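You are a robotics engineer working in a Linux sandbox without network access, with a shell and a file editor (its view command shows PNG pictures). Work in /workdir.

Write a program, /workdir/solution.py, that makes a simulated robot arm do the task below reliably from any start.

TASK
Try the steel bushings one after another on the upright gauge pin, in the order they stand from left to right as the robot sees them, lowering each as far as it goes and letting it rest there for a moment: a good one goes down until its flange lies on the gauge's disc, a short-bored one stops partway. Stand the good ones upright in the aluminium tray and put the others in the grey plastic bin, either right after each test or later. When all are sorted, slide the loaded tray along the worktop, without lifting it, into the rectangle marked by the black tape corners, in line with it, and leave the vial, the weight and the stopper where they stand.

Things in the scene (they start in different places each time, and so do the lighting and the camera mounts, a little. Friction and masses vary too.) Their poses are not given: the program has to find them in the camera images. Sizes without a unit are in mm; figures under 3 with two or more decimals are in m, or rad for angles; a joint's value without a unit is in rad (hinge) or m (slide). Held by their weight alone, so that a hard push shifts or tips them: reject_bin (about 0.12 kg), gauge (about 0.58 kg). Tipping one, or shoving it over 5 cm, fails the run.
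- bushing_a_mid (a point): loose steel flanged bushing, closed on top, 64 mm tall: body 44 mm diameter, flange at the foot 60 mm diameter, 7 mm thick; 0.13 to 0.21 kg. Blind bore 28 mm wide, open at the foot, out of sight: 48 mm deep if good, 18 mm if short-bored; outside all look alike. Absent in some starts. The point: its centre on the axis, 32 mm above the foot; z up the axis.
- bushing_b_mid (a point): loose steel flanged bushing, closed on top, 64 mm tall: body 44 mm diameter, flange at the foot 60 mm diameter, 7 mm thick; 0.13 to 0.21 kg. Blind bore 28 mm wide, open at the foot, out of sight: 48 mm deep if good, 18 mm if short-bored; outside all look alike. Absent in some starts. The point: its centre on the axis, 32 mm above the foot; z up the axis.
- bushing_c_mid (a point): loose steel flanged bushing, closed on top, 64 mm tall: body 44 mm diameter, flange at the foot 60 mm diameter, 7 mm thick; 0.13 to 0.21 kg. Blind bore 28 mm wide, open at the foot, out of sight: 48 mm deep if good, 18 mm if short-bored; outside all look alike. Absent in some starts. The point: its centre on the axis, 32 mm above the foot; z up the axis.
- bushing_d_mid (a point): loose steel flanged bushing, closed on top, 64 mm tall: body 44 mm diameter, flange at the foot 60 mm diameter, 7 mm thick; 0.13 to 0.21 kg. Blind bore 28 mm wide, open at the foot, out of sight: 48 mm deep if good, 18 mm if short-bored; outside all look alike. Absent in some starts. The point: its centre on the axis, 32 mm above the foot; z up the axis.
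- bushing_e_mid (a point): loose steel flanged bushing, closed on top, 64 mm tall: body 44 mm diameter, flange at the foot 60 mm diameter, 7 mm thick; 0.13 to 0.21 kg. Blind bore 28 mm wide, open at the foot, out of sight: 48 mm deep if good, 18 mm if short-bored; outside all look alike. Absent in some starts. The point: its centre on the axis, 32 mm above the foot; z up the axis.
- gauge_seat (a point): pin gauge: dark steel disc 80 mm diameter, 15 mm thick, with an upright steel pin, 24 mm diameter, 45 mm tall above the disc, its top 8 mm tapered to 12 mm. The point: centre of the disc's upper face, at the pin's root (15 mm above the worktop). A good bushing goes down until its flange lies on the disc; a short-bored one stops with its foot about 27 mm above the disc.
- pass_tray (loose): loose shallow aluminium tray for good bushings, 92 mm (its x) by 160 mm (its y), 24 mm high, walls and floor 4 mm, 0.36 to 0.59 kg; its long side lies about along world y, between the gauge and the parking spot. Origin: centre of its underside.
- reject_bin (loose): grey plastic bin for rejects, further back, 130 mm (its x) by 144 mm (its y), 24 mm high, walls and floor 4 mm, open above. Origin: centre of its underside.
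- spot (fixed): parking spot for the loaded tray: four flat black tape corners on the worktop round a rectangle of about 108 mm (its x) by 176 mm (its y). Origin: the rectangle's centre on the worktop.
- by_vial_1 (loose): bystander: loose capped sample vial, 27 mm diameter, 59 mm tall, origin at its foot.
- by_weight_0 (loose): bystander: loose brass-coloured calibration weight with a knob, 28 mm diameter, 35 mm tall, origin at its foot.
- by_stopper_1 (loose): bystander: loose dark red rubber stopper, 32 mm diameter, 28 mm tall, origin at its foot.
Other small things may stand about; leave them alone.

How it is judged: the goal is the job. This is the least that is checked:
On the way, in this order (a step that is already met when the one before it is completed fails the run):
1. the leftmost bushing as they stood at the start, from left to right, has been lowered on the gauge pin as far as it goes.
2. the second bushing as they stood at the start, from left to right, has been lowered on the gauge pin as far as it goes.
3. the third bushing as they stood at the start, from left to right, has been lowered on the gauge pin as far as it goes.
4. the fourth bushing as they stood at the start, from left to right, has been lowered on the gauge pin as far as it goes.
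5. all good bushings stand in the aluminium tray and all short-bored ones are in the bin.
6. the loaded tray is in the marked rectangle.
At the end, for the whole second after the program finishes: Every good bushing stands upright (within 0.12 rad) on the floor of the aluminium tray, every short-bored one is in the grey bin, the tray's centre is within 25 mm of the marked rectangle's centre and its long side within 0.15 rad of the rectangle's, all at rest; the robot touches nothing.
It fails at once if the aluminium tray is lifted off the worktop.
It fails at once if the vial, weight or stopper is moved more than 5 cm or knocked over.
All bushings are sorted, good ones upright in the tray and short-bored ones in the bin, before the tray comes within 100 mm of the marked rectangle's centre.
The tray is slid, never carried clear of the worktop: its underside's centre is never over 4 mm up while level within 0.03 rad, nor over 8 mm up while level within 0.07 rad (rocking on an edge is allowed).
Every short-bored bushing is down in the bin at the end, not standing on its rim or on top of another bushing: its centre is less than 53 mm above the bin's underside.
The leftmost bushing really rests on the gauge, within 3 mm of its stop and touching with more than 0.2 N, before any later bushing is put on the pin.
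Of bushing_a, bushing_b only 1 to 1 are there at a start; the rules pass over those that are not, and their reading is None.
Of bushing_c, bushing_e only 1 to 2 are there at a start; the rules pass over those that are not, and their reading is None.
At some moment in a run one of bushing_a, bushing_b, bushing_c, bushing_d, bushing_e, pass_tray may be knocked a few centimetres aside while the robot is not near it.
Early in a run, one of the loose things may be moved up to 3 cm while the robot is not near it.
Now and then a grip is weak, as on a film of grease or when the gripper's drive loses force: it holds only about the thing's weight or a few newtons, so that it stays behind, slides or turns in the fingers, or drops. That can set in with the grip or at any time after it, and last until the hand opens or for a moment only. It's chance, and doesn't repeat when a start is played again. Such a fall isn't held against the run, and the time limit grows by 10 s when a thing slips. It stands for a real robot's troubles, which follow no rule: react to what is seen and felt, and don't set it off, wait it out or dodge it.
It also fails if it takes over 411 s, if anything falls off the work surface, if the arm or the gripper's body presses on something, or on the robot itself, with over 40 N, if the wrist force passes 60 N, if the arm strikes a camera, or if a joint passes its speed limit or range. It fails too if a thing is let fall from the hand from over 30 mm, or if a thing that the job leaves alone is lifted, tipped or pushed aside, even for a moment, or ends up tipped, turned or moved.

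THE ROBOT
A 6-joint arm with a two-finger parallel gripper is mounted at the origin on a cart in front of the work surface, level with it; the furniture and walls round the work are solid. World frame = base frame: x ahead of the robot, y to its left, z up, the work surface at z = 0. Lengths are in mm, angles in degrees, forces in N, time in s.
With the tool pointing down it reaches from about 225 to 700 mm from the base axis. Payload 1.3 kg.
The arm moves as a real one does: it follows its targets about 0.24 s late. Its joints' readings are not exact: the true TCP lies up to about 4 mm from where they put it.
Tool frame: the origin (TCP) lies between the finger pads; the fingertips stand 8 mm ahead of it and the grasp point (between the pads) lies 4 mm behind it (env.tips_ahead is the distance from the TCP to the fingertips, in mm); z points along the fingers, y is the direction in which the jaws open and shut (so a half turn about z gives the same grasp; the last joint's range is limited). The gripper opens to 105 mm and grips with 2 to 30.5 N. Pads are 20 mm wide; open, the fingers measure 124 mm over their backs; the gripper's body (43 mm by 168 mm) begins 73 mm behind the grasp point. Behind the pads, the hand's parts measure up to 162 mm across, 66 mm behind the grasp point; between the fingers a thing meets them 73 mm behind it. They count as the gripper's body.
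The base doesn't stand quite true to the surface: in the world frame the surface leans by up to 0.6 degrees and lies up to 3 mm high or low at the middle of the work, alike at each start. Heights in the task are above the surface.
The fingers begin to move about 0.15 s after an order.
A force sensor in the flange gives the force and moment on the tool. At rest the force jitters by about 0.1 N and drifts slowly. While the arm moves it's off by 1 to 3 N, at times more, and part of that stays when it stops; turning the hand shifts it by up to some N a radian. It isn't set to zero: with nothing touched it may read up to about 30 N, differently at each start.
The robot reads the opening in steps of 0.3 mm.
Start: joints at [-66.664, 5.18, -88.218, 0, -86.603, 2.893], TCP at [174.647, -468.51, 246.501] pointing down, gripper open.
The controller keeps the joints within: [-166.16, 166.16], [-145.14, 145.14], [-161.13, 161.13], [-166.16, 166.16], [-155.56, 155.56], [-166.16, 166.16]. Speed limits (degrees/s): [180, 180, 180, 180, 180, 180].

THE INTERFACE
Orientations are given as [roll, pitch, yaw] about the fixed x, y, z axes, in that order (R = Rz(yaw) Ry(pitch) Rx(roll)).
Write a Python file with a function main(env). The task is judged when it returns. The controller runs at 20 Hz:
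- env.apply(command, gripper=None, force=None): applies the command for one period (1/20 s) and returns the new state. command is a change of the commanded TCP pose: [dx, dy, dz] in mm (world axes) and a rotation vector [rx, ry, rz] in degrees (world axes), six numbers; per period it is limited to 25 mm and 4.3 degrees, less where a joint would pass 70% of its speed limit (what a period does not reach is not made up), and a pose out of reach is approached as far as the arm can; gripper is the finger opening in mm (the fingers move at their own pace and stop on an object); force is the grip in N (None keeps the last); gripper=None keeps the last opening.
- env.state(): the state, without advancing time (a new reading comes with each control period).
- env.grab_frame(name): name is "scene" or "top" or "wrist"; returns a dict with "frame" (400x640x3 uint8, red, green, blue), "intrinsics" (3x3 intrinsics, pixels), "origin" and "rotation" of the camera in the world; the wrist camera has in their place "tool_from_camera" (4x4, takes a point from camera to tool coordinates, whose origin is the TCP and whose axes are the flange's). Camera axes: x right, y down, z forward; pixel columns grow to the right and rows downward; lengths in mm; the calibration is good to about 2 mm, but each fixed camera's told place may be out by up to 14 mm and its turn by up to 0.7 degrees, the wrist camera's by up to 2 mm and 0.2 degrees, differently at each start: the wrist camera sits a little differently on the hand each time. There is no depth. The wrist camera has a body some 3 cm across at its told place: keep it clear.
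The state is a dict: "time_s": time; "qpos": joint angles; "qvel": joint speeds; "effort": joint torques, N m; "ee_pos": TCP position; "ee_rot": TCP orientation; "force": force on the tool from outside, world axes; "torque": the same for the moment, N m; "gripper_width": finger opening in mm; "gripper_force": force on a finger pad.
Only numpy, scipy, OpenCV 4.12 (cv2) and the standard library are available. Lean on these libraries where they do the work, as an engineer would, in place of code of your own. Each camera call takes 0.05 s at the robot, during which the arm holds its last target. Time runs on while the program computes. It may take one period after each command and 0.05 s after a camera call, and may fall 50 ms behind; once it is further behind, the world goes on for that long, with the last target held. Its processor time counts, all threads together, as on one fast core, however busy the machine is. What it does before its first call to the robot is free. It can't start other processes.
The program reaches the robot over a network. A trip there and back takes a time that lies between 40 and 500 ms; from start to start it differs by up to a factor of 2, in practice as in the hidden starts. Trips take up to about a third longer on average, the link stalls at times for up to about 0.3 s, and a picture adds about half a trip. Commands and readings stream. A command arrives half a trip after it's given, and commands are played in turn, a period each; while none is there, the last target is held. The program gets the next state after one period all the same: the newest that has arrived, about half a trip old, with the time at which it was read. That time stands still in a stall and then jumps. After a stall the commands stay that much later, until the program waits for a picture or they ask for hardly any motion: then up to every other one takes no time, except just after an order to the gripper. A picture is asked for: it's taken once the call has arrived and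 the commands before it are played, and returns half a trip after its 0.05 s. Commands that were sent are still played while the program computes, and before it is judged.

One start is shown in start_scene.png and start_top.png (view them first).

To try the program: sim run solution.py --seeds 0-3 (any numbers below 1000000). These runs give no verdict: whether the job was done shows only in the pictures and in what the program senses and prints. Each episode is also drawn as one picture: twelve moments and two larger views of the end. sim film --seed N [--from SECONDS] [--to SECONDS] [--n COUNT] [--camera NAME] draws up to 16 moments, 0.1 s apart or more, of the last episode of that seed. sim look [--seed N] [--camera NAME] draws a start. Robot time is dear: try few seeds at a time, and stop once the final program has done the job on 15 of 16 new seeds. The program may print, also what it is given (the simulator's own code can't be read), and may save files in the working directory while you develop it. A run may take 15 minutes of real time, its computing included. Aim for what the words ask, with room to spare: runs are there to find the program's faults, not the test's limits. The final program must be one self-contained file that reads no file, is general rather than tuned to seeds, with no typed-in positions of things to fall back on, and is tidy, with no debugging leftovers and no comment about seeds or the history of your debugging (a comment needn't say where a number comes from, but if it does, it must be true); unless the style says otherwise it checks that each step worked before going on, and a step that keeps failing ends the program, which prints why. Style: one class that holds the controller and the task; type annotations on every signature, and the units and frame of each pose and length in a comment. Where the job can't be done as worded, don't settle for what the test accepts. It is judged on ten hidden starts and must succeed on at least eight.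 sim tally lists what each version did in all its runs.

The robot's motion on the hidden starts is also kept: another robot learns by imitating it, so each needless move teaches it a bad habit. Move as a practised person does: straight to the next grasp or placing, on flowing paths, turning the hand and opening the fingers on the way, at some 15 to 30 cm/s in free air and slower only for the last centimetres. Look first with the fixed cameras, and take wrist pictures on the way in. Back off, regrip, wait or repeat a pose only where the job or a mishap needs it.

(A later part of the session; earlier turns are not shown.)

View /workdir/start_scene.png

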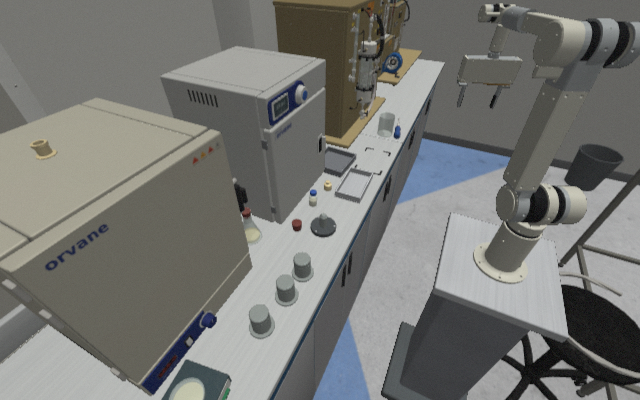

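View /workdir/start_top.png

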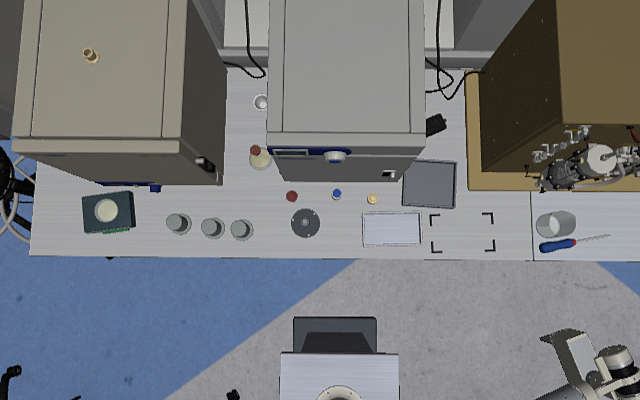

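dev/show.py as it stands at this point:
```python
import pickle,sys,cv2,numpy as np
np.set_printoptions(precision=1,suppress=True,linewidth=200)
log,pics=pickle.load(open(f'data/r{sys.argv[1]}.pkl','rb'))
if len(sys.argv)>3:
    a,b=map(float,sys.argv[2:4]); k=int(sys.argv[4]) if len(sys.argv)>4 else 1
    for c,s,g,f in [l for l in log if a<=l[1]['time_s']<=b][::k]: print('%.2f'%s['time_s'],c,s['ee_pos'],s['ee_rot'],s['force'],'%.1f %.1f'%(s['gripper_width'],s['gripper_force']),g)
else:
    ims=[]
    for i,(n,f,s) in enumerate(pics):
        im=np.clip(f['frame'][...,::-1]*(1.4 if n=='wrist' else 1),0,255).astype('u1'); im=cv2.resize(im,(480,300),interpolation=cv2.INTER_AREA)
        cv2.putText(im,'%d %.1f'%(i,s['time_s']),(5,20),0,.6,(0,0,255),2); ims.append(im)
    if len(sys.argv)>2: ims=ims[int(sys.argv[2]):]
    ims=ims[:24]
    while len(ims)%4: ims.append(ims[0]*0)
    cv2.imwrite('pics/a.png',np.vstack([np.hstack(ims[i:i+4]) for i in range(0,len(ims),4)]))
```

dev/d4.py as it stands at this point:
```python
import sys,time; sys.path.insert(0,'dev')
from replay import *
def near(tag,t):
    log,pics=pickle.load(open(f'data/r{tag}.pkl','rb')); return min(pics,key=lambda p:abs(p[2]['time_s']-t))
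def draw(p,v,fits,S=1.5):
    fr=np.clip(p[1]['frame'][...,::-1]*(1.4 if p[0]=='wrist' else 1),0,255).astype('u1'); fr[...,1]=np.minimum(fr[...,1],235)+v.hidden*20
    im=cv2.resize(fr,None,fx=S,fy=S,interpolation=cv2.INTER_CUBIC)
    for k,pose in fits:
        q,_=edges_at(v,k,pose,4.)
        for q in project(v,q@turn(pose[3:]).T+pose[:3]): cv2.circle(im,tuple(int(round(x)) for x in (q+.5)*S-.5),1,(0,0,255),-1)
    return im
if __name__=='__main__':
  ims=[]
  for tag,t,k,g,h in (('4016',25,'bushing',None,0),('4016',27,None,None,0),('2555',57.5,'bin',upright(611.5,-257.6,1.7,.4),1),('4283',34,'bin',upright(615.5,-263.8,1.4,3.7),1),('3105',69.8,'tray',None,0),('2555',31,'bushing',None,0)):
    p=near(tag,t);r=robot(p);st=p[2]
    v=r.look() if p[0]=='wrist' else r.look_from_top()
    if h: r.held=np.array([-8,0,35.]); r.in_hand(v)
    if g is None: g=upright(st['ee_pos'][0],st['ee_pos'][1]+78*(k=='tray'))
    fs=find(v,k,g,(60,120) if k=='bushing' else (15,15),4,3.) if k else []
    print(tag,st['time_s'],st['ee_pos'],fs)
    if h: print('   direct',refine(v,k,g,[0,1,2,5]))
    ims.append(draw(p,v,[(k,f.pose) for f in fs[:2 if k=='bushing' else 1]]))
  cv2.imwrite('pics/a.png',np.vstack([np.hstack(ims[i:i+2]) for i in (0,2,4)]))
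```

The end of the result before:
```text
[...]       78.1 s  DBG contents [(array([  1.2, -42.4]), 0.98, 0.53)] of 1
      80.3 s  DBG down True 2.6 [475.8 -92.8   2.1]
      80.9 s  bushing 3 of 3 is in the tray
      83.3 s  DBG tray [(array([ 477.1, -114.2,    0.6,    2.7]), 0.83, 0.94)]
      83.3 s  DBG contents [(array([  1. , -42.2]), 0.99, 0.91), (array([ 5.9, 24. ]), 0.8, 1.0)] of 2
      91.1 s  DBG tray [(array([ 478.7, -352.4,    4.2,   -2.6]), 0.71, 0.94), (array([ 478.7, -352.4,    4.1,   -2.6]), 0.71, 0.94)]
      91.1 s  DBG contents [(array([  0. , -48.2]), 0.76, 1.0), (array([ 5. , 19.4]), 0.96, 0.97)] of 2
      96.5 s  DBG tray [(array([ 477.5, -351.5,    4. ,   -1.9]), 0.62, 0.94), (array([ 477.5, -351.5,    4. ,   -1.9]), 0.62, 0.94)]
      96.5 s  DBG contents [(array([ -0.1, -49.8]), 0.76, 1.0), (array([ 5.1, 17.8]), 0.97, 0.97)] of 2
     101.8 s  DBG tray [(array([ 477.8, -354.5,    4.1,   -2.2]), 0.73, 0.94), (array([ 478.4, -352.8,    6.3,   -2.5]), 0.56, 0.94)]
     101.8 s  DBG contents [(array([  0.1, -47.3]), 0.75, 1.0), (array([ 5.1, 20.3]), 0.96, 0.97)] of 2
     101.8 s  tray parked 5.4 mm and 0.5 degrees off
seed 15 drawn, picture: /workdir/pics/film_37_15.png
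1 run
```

```bash
cd /workdir; python3 dev/show.py 1727 85 97 3 | cut -c1-120; python3 dev/show.py 3105 75.5 79 2 | cut -c1-120
```

View /workdir/pics/film_37_15.png

```text
85.02 [473.4 -36.3  43.6] [473.4 -58.   92. ] [-180.   -11.9    2.7] [-3.8 -3.4  3.8] 20.0 0.0 20.0
85.14 [473.4 -36.3  29.1] [474.1 -44.1  88. ] [180.  -12.1   2.8] [-3.  -2.4  4. ] 20.0 0.0 20.0
85.30 [473.4 -36.3  22. ] [474.9 -37.   78. ] [180.  -12.4   2.8] [-3.2 -1.9  4.2] 20.0 0.0 20.0
85.44 [473.4 -36.3  24. ] [474.1 -36.5  62.8] [180.  -12.1   2.7] [-3.4 -2.8  4. ] 20.0 0.0 20.0
85.61 [473.4 -36.3  24.9] [473.7 -36.6  45.5] [180.  -12.    2.7] [-3.2 -2.2  4.8] 20.0 0.0 0.0
85.76 [473.4 -36.3  24.9] [473.3 -36.7  32.2] [180.  -11.9   2.7] [-3.5 -1.7  4.4] 20.0 0.0 0.0
85.92 [473.4 -36.3  24.9] [473.2 -36.5  25.6] [180.  -11.9   2.7] [-3.6 -2.3  4. ] 20.0 0.0 0.0
86.04 [473.4 -36.3  24.9] [473.5 -36.4  25. ] [180.  -12.    2.7] [-3.9 -2.4  4.3] 20.0 0.0 0.0
86.18 [473.4 -36.3  24.9] [473.6 -36.3  25.1] [180.  -12.    2.7] [-4.1 -2.6  4.2] 7.8 0.0 0.0
86.37 [473.4 -36.7  24.9] [473.7 -36.2  25.1] [180.  -12.    2.7] [-4.6 -2.8  4.4] 3.6 28.0 0.0
86.52 [473.7 -48.2  24.9] [473.7 -36.2  25. ] [180.  -12.    2.7] [-4.3 -2.9  4.9] 3.6 28.0 0.0
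86.67 [474.4 -73.7  24.9] [473.7 -36.2  25. ] [180.  -12.    2.7] [-4.3 -2.6  4.8] 3.6 28.0 0.0
86.80 [475.  -97.3  24.9] [473.7 -36.2  25. ] [180.  -12.    2.7] [-4.3 -2.8  4.9] 3.6 28.0 0.0
86.93 [ 475.6 -119.6   24.9] [473.6 -36.3  25. ] [-180.   -12.     2.8] [-4.5  0.6  5.4] 3.6 28.0 0.0
87.12 [ 476.2 -141.9   24.9] [474.  -48.4  25. ] [-180.   -12.1    2.7] [-4.1  2.7  9. ] 3.6 28.0 0.0
87.27 [ 476.8 -164.2   24.9] [474.8 -68.9  25.1] [-180.   -12.1    2.2] [-3.8  1.7 10. ] 3.6 28.0 0.0
87.41 [ 477.4 -186.5   24.9] [475.5 -89.9  25.2] [-180.   -12.1    1.7] [-2.8  1.4  9.5] 3.6 28.0 0.0
87.57 [ 478.  -208.8   24.9] [ 476.3 -113.5   25.2] [-180.   -12.1    1.1] [-3.4  1.5 10.9] 3.6 28.0 0.0
87.71 [ 478.6 -231.2   24.9] [ 476.9 -134.3   25.2] [180.  -12.1   0.7] [-3.9  0.2  8.8] 3.6 28.0 0.0
87.83 [ 479.2 -253.5   24.9] [ 477.3 -151.2   25.3] [-180.   -12.1    0.3] [-3.6  2.2  9.8] 3.6 28.0 0.0
88.02 [ 479.7 -275.3   24.9] [ 478.1 -177.1   25.4] [180.  -12.1  -0.3] [-2.9  2.  10.7] 3.6 28.0 0.0
88.16 [ 480.  -286.2   24.9] [ 478.7 -197.8   25.4] [180.  -12.1  -0.8] [-3.5  1.   9.7] 3.6 28.0 0.0
88.30 [ 480.  -283.    24.9] [ 479.3 -218.8   25.5] [180.  -12.1  -1.2] [-5.2  1.  10.2] 3.6 28.0 0.0
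88.44 [ 479.9 -281.7   24.9] [ 480.  -239.8   25.5] [180.  -12.1  -1.7] [-4.3  0.6 10.6] 3.6 28.0 0.0
88.60 [ 479.9 -281.7   24.9] [ 480.6 -262.4   25.6] [180.  -12.1  -2.2] [-4.   1.6 10.7] 3.6 28.0 0.0
88.73 [ 479.9 -281.7   24.9] [ 480.9 -275.4   25.6] [180.  -12.1  -2.5] [-2.8  0.4 10.4] 3.6 28.0 20.0
88.86 [ 479.9 -281.7   24.9] [ 480.9 -279.6   25.6] [180.  -12.1  -2.6] [-3.8  1.9 11.4] 3.6 28.0 20.0
89.07 [ 479.9 -281.7   24.9] [ 480.9 -280.    25.6] [180.  -12.1  -2.6] [-3.5  1.7 10.9] 3.6 28.0 20.0
89.22 [ 479.9 -281.7   24.9] [ 479.5 -280.5   23.7] [-179.9  -11.9   -2.7] [-3.8 -1.3  4.2] 17.8 0.0 20.0
89.36 [ 479.9 -281.7   30.7] [ 479.  -280.9   23.4] [-179.9  -11.9   -2.8] [-3.3 -1.4  4. ] 20.0 0.0 20.0
89.47 [ 479.9 -281.7   52.1] [ 478.8 -281.    23.4] [-179.9  -11.9   -2.8] [-3.5 -1.6  4.2] 20.0 0.0 20.0
89.62 [ 479.9 -281.7   76.1] [ 478.8 -281.1   23.4] [-179.9  -11.9   -2.8] [-3.8 -1.6  4.2] 20.0 0.0 20.0
89.78 [ 479.9 -281.7   97.4] [ 479.  -281.2   24. ] [-179.9  -11.8   -2.8] [-3.7 -1.4  4.2] 20.0 0.0 20.0
89.96 [ 479.9 -281.7  116.6] [ 478.1 -280.7   31.6] [-179.8  -11.5   -2.8] [-4.5 -1.9  2.3] 20.0 0.0 20.0
90.12 [ 479.9 -281.7  121.3] [ 479.7 -281.7   54.4] [-179.9  -11.8   -2.7] [-3.9 -1.1  3.9] 20.0 0.0 20.0
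90.26 [ 479.9 -281.7  117.6] [ 480.3 -282.1   75.9] [-180.   -12.    -2.7] [-3.9 -2.   3.7] 20.0 0.0 20.0
90.40 [ 479.9 -281.7  117.3] [ 480.4 -282.1   96. ] [180.  -12.   -2.7] [-3.  -1.9  2.9] 20.0 0.0 20.0
91.22 [ 480.  -281.6  117. ] [ 479.7 -281.8  117. ] [-180.   -12.    -2.8] [-3.5 -2.   3.6] 20.0 0.0 20.0
91.40 [ 480.8 -278.8  107.4] [ 479.7 -281.8  117. ] [-180.   -12.    -2.8] [-3.6 -2.   3.5] 20.0 0.0 20.0
91.50 [ 482.3 -274.1   87.2] [ 479.7 -281.8  117.1] [-180.   -12.    -2.8] [-3.4 -2.3  3.3] 20.0 0.0 20.0
91.65 [ 482.4 -273.8   71.3] [ 479.8 -281.8  117.4] [-180.   -12.    -2.8] [-3.4 -2.   3.3] 20.0 0.0 20.0
91.83 [ 482.2 -274.5   57. ] [ 481.4 -282.6  117.7] [179.8 -12.3  -2.8] [-4.4 -2.7  3.9] 20.0 0.0 20.0
91.95 [ 482.2 -274.5   42.3] [ 483.3 -281.   111.6] [179.6 -12.6  -2.7] [-3.7 -2.3  5.5] 20.0 0.0 20.0
92.12 [ 482.2 -274.5   29. ] [ 482.6 -276.2   89.1] [179.9 -12.2  -2.6] [-3.6 -1.2  4.4] 20.0 0.0 20.0
92.28 [ 482.2 -274.5   25.8] [ 482.3 -274.8   72.1] [180.  -12.   -2.6] [-4.  -2.7  4.2] 20.0 0.0 20.0
92.40 [ 482.2 -274.5   28.3] [ 482.5 -274.8   61.9] [180.  -12.   -2.6] [-3.7 -2.4  5. ] 20.0 0.0 20.0
92.61 [ 482.2 -274.5   28.5] [ 482.3 -274.6   42.3] [-180.   -12.    -2.6] [-3.8 -1.7  4.4] 20.0 0.0 0.0
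92.75 [ 482.2 -274.5   28.5] [ 482.  -274.4   32.1] [-180.   -11.9   -2.6] [-3.8 -2.5  4. ] 20.0 0.0 0.0
92.86 [ 482.2 -274.5   28.5] [ 482.  -274.4   28.9] [-180.   -11.9   -2.6] [-4.3 -1.8  3.7] 20.0 0.0 0.0
93.01 [ 482.2 -274.5   28.5] [ 482.3 -274.6   28.6] [180.  -12.   -2.6] [-3.9 -2.1  4.3] 20.0 0.0 0.0
93.20 [ 482.2 -274.5   28.5] [ 482.6 -274.7   28.6] [180.  -12.1  -2.6] [-4.7 -1.5  4.5] 3.1 28.0 0.0
93.33 [ 481.9 -275.6   28.5] [ 482.6 -274.7   28.6] [180.  -12.1  -2.6] [-4.6 -1.5  4.6] 3.1 28.0 0.0
93.45 [ 480.1 -281.2   28.5] [ 482.6 -274.7   28.6] [180.  -12.1  -2.6] [-4.  -1.6  4.4] 3.1 28.0 0.0
93.52 [ 479.5 -282.9   28.5] [ 482.6 -274.7   28.6] [180.  -12.1  -2.6] [-3.6 -2.2  4.3] 3.1 28.0 0.0
93.81 [ 479.9 -281.7   28.5] [ 482.4 -274.6   28.6] [180.  -12.   -2.5] [-3.3 -2.8  4.4] 3.1 28.0 0.0
93.90 [ 479.9 -281.7   28.5] [ 482.4 -274.6   28.6] [180.  -12.   -2.5] [-3.1 -2.3  4.8] 3.1 28.0 0.0
94.10 [ 479.9 -281.7   28.5] [ 481.1 -276.8   28.6] [-179.9  -12.    -2.5] [-3.9  1.   9.1] 3.1 28.0 20.0
94.18 [ 479.9 -281.7   28.5] [ 480.6 -278.5   28.6] [-179.9  -12.    -2.5] [-3.6  0.9  9.8] 3.3 28.0 20.0
94.35 [ 479.9 -281.7   28.5] [ 480.4 -279.4   28.6] [-179.9  -12.    -2.6] [-3.4  1.  10.2] 3.3 28.0 20.0
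94.53 [ 479.9 -281.7   28.5] [ 480.4 -279.4   28.6] [-179.9  -12.    -2.6] [-3.7  1.1 10.4] 3.3 28.0 20.0
94.67 [ 479.9 -281.7   28.9] [ 479. -280.   27.] [-179.9  -11.8   -2.7] [-3.8 -1.7  4. ] 17.8 0.0 20.0
94.67 [ 479.9 -281.7   40.4] [ 479. -280.   27.] [-179.9  -11.8   -2.7] [-3.8 -1.7  4. ] 17.8 0.0 20.0
94.99 [ 479.9 -281.7   65.7] [ 478.5 -280.9   26.8] [-179.9  -11.8   -2.8] [-4.  -1.7  4.2] 20.0 0.0 20.0
95.16 [ 479.9 -281.7   89.2] [ 479.2 -281.3   27.5] [-179.9  -11.9   -2.8] [-3.6 -1.7  4. ] 20.0 0.0 20.0
95.27 [ 479.9 -281.7  111. ] [ 479.4 -281.5   27.7] [-179.9  -11.9   -2.8] [-3.6 -1.8  3.9] 20.0 0.0 20.0
95.45 [ 479.9 -281.7  121.7] [ 478.4 -280.9   30. ] [-179.8  -11.6   -2.8] [-2.8 -1.5  2.4] 20.0 0.0 20.0
95.57 [ 479.9 -281.7  118.6] [ 478.7 -281.1   42.3] [-179.8  -11.6   -2.8] [-4.1 -1.9  2.7] 20.0 0.0 20.0
95.73 [ 479.9 -281.7  117.3] [ 480.3 -282.    68.7] [-180.   -12.    -2.8] [-4.1 -1.3  4.1] 20.0 0.0 20.0
95.88 [ 479.9 -281.7  117.3] [ 480.5 -282.2   91.4] [180.  -12.   -2.8] [-4.9 -2.   2.9] 20.0 0.0 20.0
96.66 [ 479.9 -280.1  112.3] [ 479.7 -281.8  117. ] [-180.   -12.    -2.8] [-3.4 -1.6  4.1] 20.0 0.0 20.0
96.78 [ 480.  -274.5   93.9] [ 479.7 -281.8  117. ] [-180.   -12.    -2.8] [-3.2 -1.9  3.9] 20.0 0.0 20.0
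75.51 [ 472.1 -360.9   21.5] [ 475.8 -241.2   21.8] [-180.  -12.    1.] [ 2.  17.5 14.8] 3.6 28.0 0.0
75.61 [ 471.8 -375.5   21.5] [ 475.5 -255.9   21.8] [-180.   -12.     0.8] [ 3.1 15.6 13.8] 3.6 28.0 0.0
75.80 [ 471.5 -390.2   21.5] [ 475.  -284.    21.9] [-179.9  -12.     0.3] [ 4.2 16.4 15. ] 3.6 28.0 0.0
75.90 [ 471.1 -404.9   21.5] [ 474.8 -298.7   21.9] [-179.9  -12.     0.1] [ 4.2 16.2 14.9] 3.6 28.0 0.0
75.95 [ 470.8 -419.6   21.5] [ 474.6 -306.    22. ] [-179.9  -12.    -0. ] [ 3.1 16.6 14.3] 3.6 28.0 0.0
76.05 [ 470.4 -433.8   21.5] [ 474.4 -320.7   22. ] [-179.9  -12.    -0.2] [ 3.2 16.9 15.1] 3.6 28.0 0.0
76.12 [ 470.2 -443.    21.5] [ 474.2 -330.4   22. ] [-179.9  -12.    -0.4] [ 3.2 16.7 15. ] 3.6 28.0 0.0
76.22 [ 470.2 -444.2   21.5] [ 473.9 -345.1   22.1] [-179.9  -12.    -0.6] [ 3.7 16.6 13.9] 3.6 28.0 0.0
76.39 [ 470.3 -441.4   21.5] [ 473.5 -370.8   22.2] [-179.9  -12.    -1. ] [ 3.9 15.6 14.7] 3.6 28.0 0.0
76.49 [ 470.3 -440.1   21.5] [ 473.2 -385.5   22.2] [-179.9  -12.    -1.2] [ 3.5 16.  13.7] 3.6 28.0 0.0
76.60 [ 470.3 -440.1   21.5] [ 473.  -401.4   22.2] [-179.9  -12.    -1.5] [ 3.6 17.  13.9] 3.6 28.0 0.0
76.70 [ 470.3 -440.1   21.5] [ 472.7 -415.7   22.3] [-180.   -12.    -1.7] [ 3.4 15.6 14.6] 3.6 28.0 0.0
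76.80 [ 470.3 -440.1   21.5] [ 472.4 -427.7   22.3] [-180.   -12.    -1.9] [ 4.  15.5 15.4] 3.6 28.0 20.0
76.89 [ 470.3 -440.1   21.5] [ 472.1 -434.4   22.3] [-180.  -12.   -2.] [ 3.8 15.8 14.7] 3.6 28.0 20.0
76.99 [ 470.3 -440.1   21.5] [ 472.  -437.1   22.3] [-180.   -12.1   -2.1] [ 4.1 15.7 14.9] 3.6 28.0 20.0
77.10 [ 470.3 -440.1   21.5] [ 472.  -437.4   22.3] [-180.   -12.    -2.1] [ 4.2 16.1 15.4] 3.6 28.0 20.0
77.20 [ 470.3 -440.1   21.5] [ 472.  -437.4   22.4] [-180.   -12.    -2.1] [ 4.1 16.3 15.4] 3.6 28.0 20.0
77.28 [ 470.3 -440.1   21.5] [ 472.  -437.4   22.4] [-180.   -12.    -2.1] [ 3.9 15.9 15.4] 3.6 28.0 20.0
77.38 [ 470.3 -440.1   21.5] [ 471.6 -437.3   21.7] [-179.9  -12.    -2.1] [ 3.5 13.7  8.7] 6.4 0.0 20.0
77.48 [ 470.3 -440.1   21.5] [ 470.5 -437.7   20.1] [-179.8  -11.9   -2.2] [ 3.8 13.8  8.7] 17.8 0.0 20.0
77.58 [ 470.3 -440.1   23.7] [ 469.9 -438.2   19.7] [-179.8  -11.9   -2.3] [ 4.3 13.5  9.3] 19.7 0.0 20.0
77.67 [ 470.3 -440.1   33.4] [ 469.5 -438.5   19.7] [-179.8  -11.9   -2.3] [ 4.4 13.9  8.5] 20.0 0.0 20.0
77.80 [ 470.3 -440.1   49.7] [ 469.3 -438.8   19.7] [-179.8  -11.8   -2.3] [ 4.  13.8  8.1] 20.0 0.0 20.0
77.88 [ 470.3 -440.1   66.9] [ 469.4 -439.1   20. ] [-179.8  -11.9   -2.3] [ 3.9 13.8  8.8] 20.0 0.0 20.0
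77.97 [ 470.3 -440.1   82. ] [ 469.7 -439.5   20.4] [-179.9  -11.9   -2.3] [ 3.9 13.4  8.6] 20.0 0.0 20.0
78.08 [ 470.3 -440.1   96.7] [ 469.9 -439.7   20.6] [-179.9  -11.9   -2.3] [ 3.6 13.5  8.9] 20.0 0.0 20.0
78.17 [ 470.3 -440.1  111. ] [ 470.  -439.9   21. ] [-179.9  -11.9   -2.3] [ 3.7 13.1  8.7] 20.0 0.0 20.0
78.27 [ 470.3 -440.1  120.2] [ 469.1 -439.    22.5] [-179.7  -11.7   -2.3] [ 2.8 13.5  7.3] 20.0 0.0 20.0
78.39 [ 470.3 -440.1  121.4] [ 469.3 -439.2   35.6] [-179.7  -11.7   -2.3] [ 4.3 12.9  8.3] 20.0 0.0 20.0
78.44 [ 470.3 -440.1  118.6] [ 469.8 -439.7   43.2] [-179.8  -11.8   -2.3] [ 3.9 12.7  7.5] 20.0 0.0 20.0
78.59 [ 470.3 -440.1  117.3] [ 470.7 -440.6   66.3] [180.  -12.   -2.3] [ 3.9 14.2  8.4] 20.0 0.0 20.0
78.69 [ 470.3 -440.1  117.3] [ 470.6 -440.5   79.3] [180.  -12.   -2.3] [ 3.7 12.9  8.2] 20.0 0.0 20.0
78.76 [ 470.3 -440.1  117.3] [ 470.5 -440.4   88.1] [-180.   -12.    -2.3] [ 4.8 13.4  9. ] 20.0 0.0 20.0
```

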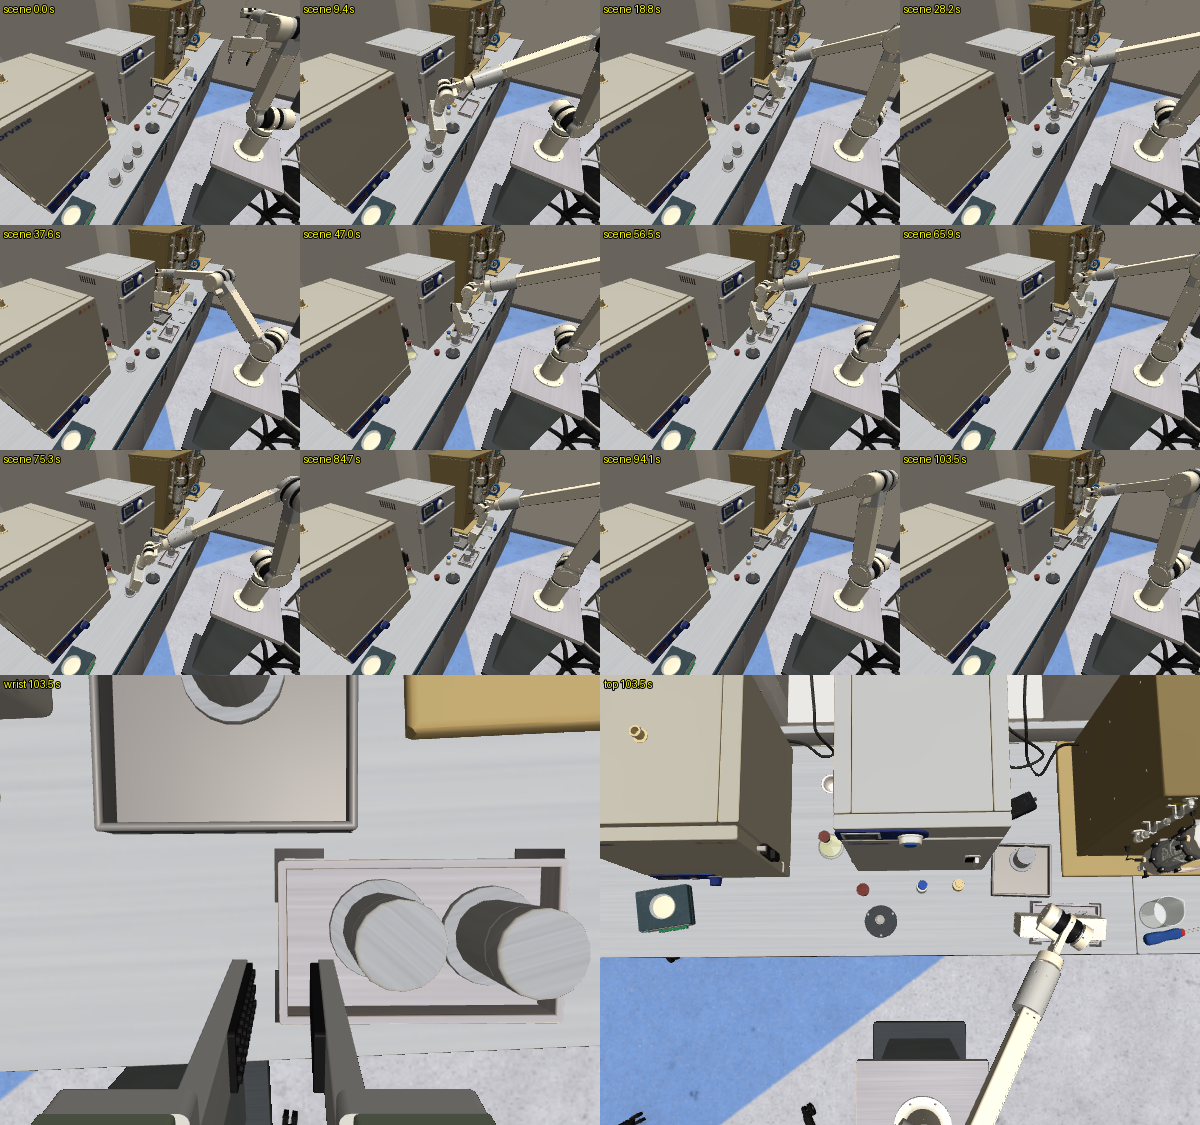

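```bash
cd /workdir; cat > dev/d5.py <<'E'
import sys,time; sys.path.insert(0,'dev')
from d4 import *
import copy
ims=[]
for tag,t in (('1727',91.1),('1727',83.3),('4283',81.9),('4016',86.9),('4830',92.1),('3863',94.4),('3105',79.5)):
    p=near(tag,t);r=robot(p);st=p[2];v=r.look()
    g=upright(st['ee_pos'][0],st['ee_pos'][1]+(78 if (tag,t)!=('1727',91.1) else -78),0,st['ee_rot'][2])
    if t==83.3: g=upright(477,-114,0,2.7)
    bs=find(v,'bushing',g+[0,0,2,0,0,0],(45,60),3)
    print(tag,t,[b.pose[:2] for b in bs])
    for m in (0,1):
        if m:
            for b in bs: hide_bushing(v,b.pose)
        for z in (-2,1):
          for s in search(v,'tray',g+[0,0,z,0,0,0],(15,15,0),[(0,0,y) for y in (-4,0,4)],1,3.):
            a=refine(v,'tray',s,[0,1,5]);b=refine(v,'tray',a.pose,[0,1,2,5]);print('  ',m,s[[0,1,2,5]],a.pose[[0,1,2,5]],'%.2f'%a.match,b.pose[[0,1,2,5]],'%.2f'%b.match)
    if len(ims)<2: ims.append(draw(p,v,[('tray',b.pose)],3)[450:1200])
cv2.imwrite('pics/a.png',np.vstack(ims))
E
python3 dev/d5.py
```

View /workdir/pics/a.png

```text
1727 91.1 [array([ 484.6, -333.2]), array([ 476.8, -400.5])]
   0 [ 476.7 -356.8   -2.    -2.8] [ 476.5 -355.8   -2.    -2.8] 0.48 [ 476.9 -355.8   -0.8   -2.7] 0.56
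   0 [ 476.7 -353.8    1.    -2.8] [ 477.5 -352.2    1.    -2.5] 0.54 [ 478.7 -352.4    4.2   -2.6] 0.71
   1 [ 476.7 -353.8   -2.    -2.8] [ 476.7 -352.1   -2.    -2.8] 0.48 [ 477.5 -352.2    1.    -2.5] 0.62
   1 [ 476.7 -353.8    1.    -2.8] [ 477.5 -352.2    1.    -2.5] 0.63 [ 478.7 -352.4    4.1   -2.6] 0.81
1727 83.3 [array([ 480.1, -156.3]), array([481.8, -89.7])]
   0 [ 477.  -114.    -2.     2.7] [ 476.3 -112.6   -2.     2.5] 0.65 [ 476.5 -113.    -1.2    2.5] 0.70
   0 [ 477.  -114.     1.     2.7] [ 477.1 -114.2    1.     2.7] 0.83 [ 477.1 -114.1    0.6    2.7] 0.83
   1 [ 477.  -114.    -2.     2.7] [ 476.5 -114.1   -2.     2.7] 0.66 [ 476.7 -114.1    0.4    2.5] 0.82
   1 [ 477.  -114.     1.     2.7] [ 477.1 -114.2    1.     2.7] 0.85 [ 477.1 -114.2    0.6    2.7] 0.85
4283 81.9 [array([ 481.4, -292.3])]
   0 [ 478.3 -335.9   -2.    -2. ] [ 477.5 -336.    -2.    -1.7] 0.62 [ 478.5 -335.9    2.1   -1.9] 0.80
   0 [ 478.3 -335.9    1.    -2. ] [ 478.2 -335.4    1.    -1.8] 0.74 [ 478.3 -335.2    1.4   -1.8] 0.76
   1 [ 478.3 -335.9   -2.    -2. ] [ 477.5 -335.9   -2.    -1.7] 0.72 [ 478.5 -335.9    2.1   -1.9] 0.93
   1 [ 478.3 -335.9    1.    -2. ] [ 478.2 -335.6    1.    -1.8] 0.84 [ 478.4 -335.7    1.9   -1.8] 0.91
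4016 86.9 [array([ 471.2, -273.6])]
   0 [ 474.5 -315.8   -2.     4. ] [ 474.5 -316.5   -2.     4. ] 0.51 [ 474.4 -316.9    4.     3.9] 0.83
   0 [ 474.5 -315.8    1.     4. ] [ 474.3 -316.5    1.     4.1] 0.60 [ 474.4 -316.9    4.     3.9] 0.83
   1 [ 474.5 -315.8   -2.     4. ] [ 474.5 -316.4   -2.     4. ] 0.57 [ 474.4 -316.9    4.2    3.9] 0.94
   1 [ 474.5 -315.8    1.     4. ] [ 474.3 -316.5    1.     4.1] 0.68 [ 474.4 -316.9    4.2    3.9] 0.95
4830 92.1 [array([ 475.6, -350.4]), array([ 479.5, -286.2])]
   0 [ 475.2 -329.2   -2.    -3.6] [ 474.9 -329.2   -2.    -3.3] 0.61 [ 475.7 -329.2    2.4   -3.6] 0.81
   0 [ 475.2 -329.2    1.    -3.6] [ 475.5 -329.3    1.    -3.6] 0.73 [ 475.7 -329.2    2.4   -3.6] 0.81
   1 [ 475.2 -329.2   -2.    -3.6] [ 474.9 -329.2   -2.    -3.3] 0.74 [ 475.7 -329.2    2.    -3.6] 0.91
   1 [ 475.2 -329.2    1.    -3.6] [ 475.5 -329.3    1.    -3.6] 0.85 [ 475.7 -329.2    2.    -3.6] 0.91
3863 94.4 [array([ 483.8, -346.2]), array([ 479.9, -282. ])]
   0 [ 479.7 -324.3   -2.     3. ] [ 479.8 -324.    -2.     3. ] 0.62 [ 480.1 -322.9   -0.3    2.9] 0.82
   0 [ 479.7 -324.3    1.     3. ] [ 480.6 -323.8    1.     2.8] 0.81 [ 480.2 -322.9   -0.1    2.9] 0.82
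   1 [ 479.7 -324.3   -2.     3. ] [ 479.8 -323.9   -2.     3. ] 0.73 [ 480.2 -322.8   -0.2    2.9] 0.95
   1 [ 479.7 -324.3    1.     3. ] [ 480.7 -323.8    1.     2.8] 0.93 [ 480.4 -322.9    0.2    2.8] 0.94
3105 79.5 [array([ 476.8, -381.6]), array([ 478.8, -317.7])]
   0 [ 476.2 -359.2   -2.    -2.3] [ 475.1 -357.8   -2.    -1.9] 0.81 [ 475.2 -358.    -1.2   -2. ] 0.84
   0 [ 476.2 -359.2    1.    -2.3] [ 475.4 -358.9    1.    -2.2] 0.76 [ 475.2 -358.    -1.2   -2. ] 0.84
   1 [ 476.2 -359.2   -2.    -2.3] [ 475.1 -357.8   -2.    -1.9] 0.92 [ 475.2 -358.    -1.3   -2. ] 0.94
   1 [ 476.2 -359.2    1.    -2.3] [ 475.4 -358.9    1.    -2.2] 0.85 [ 475.2 -358.    -1.3   -2. ] 0.94
```

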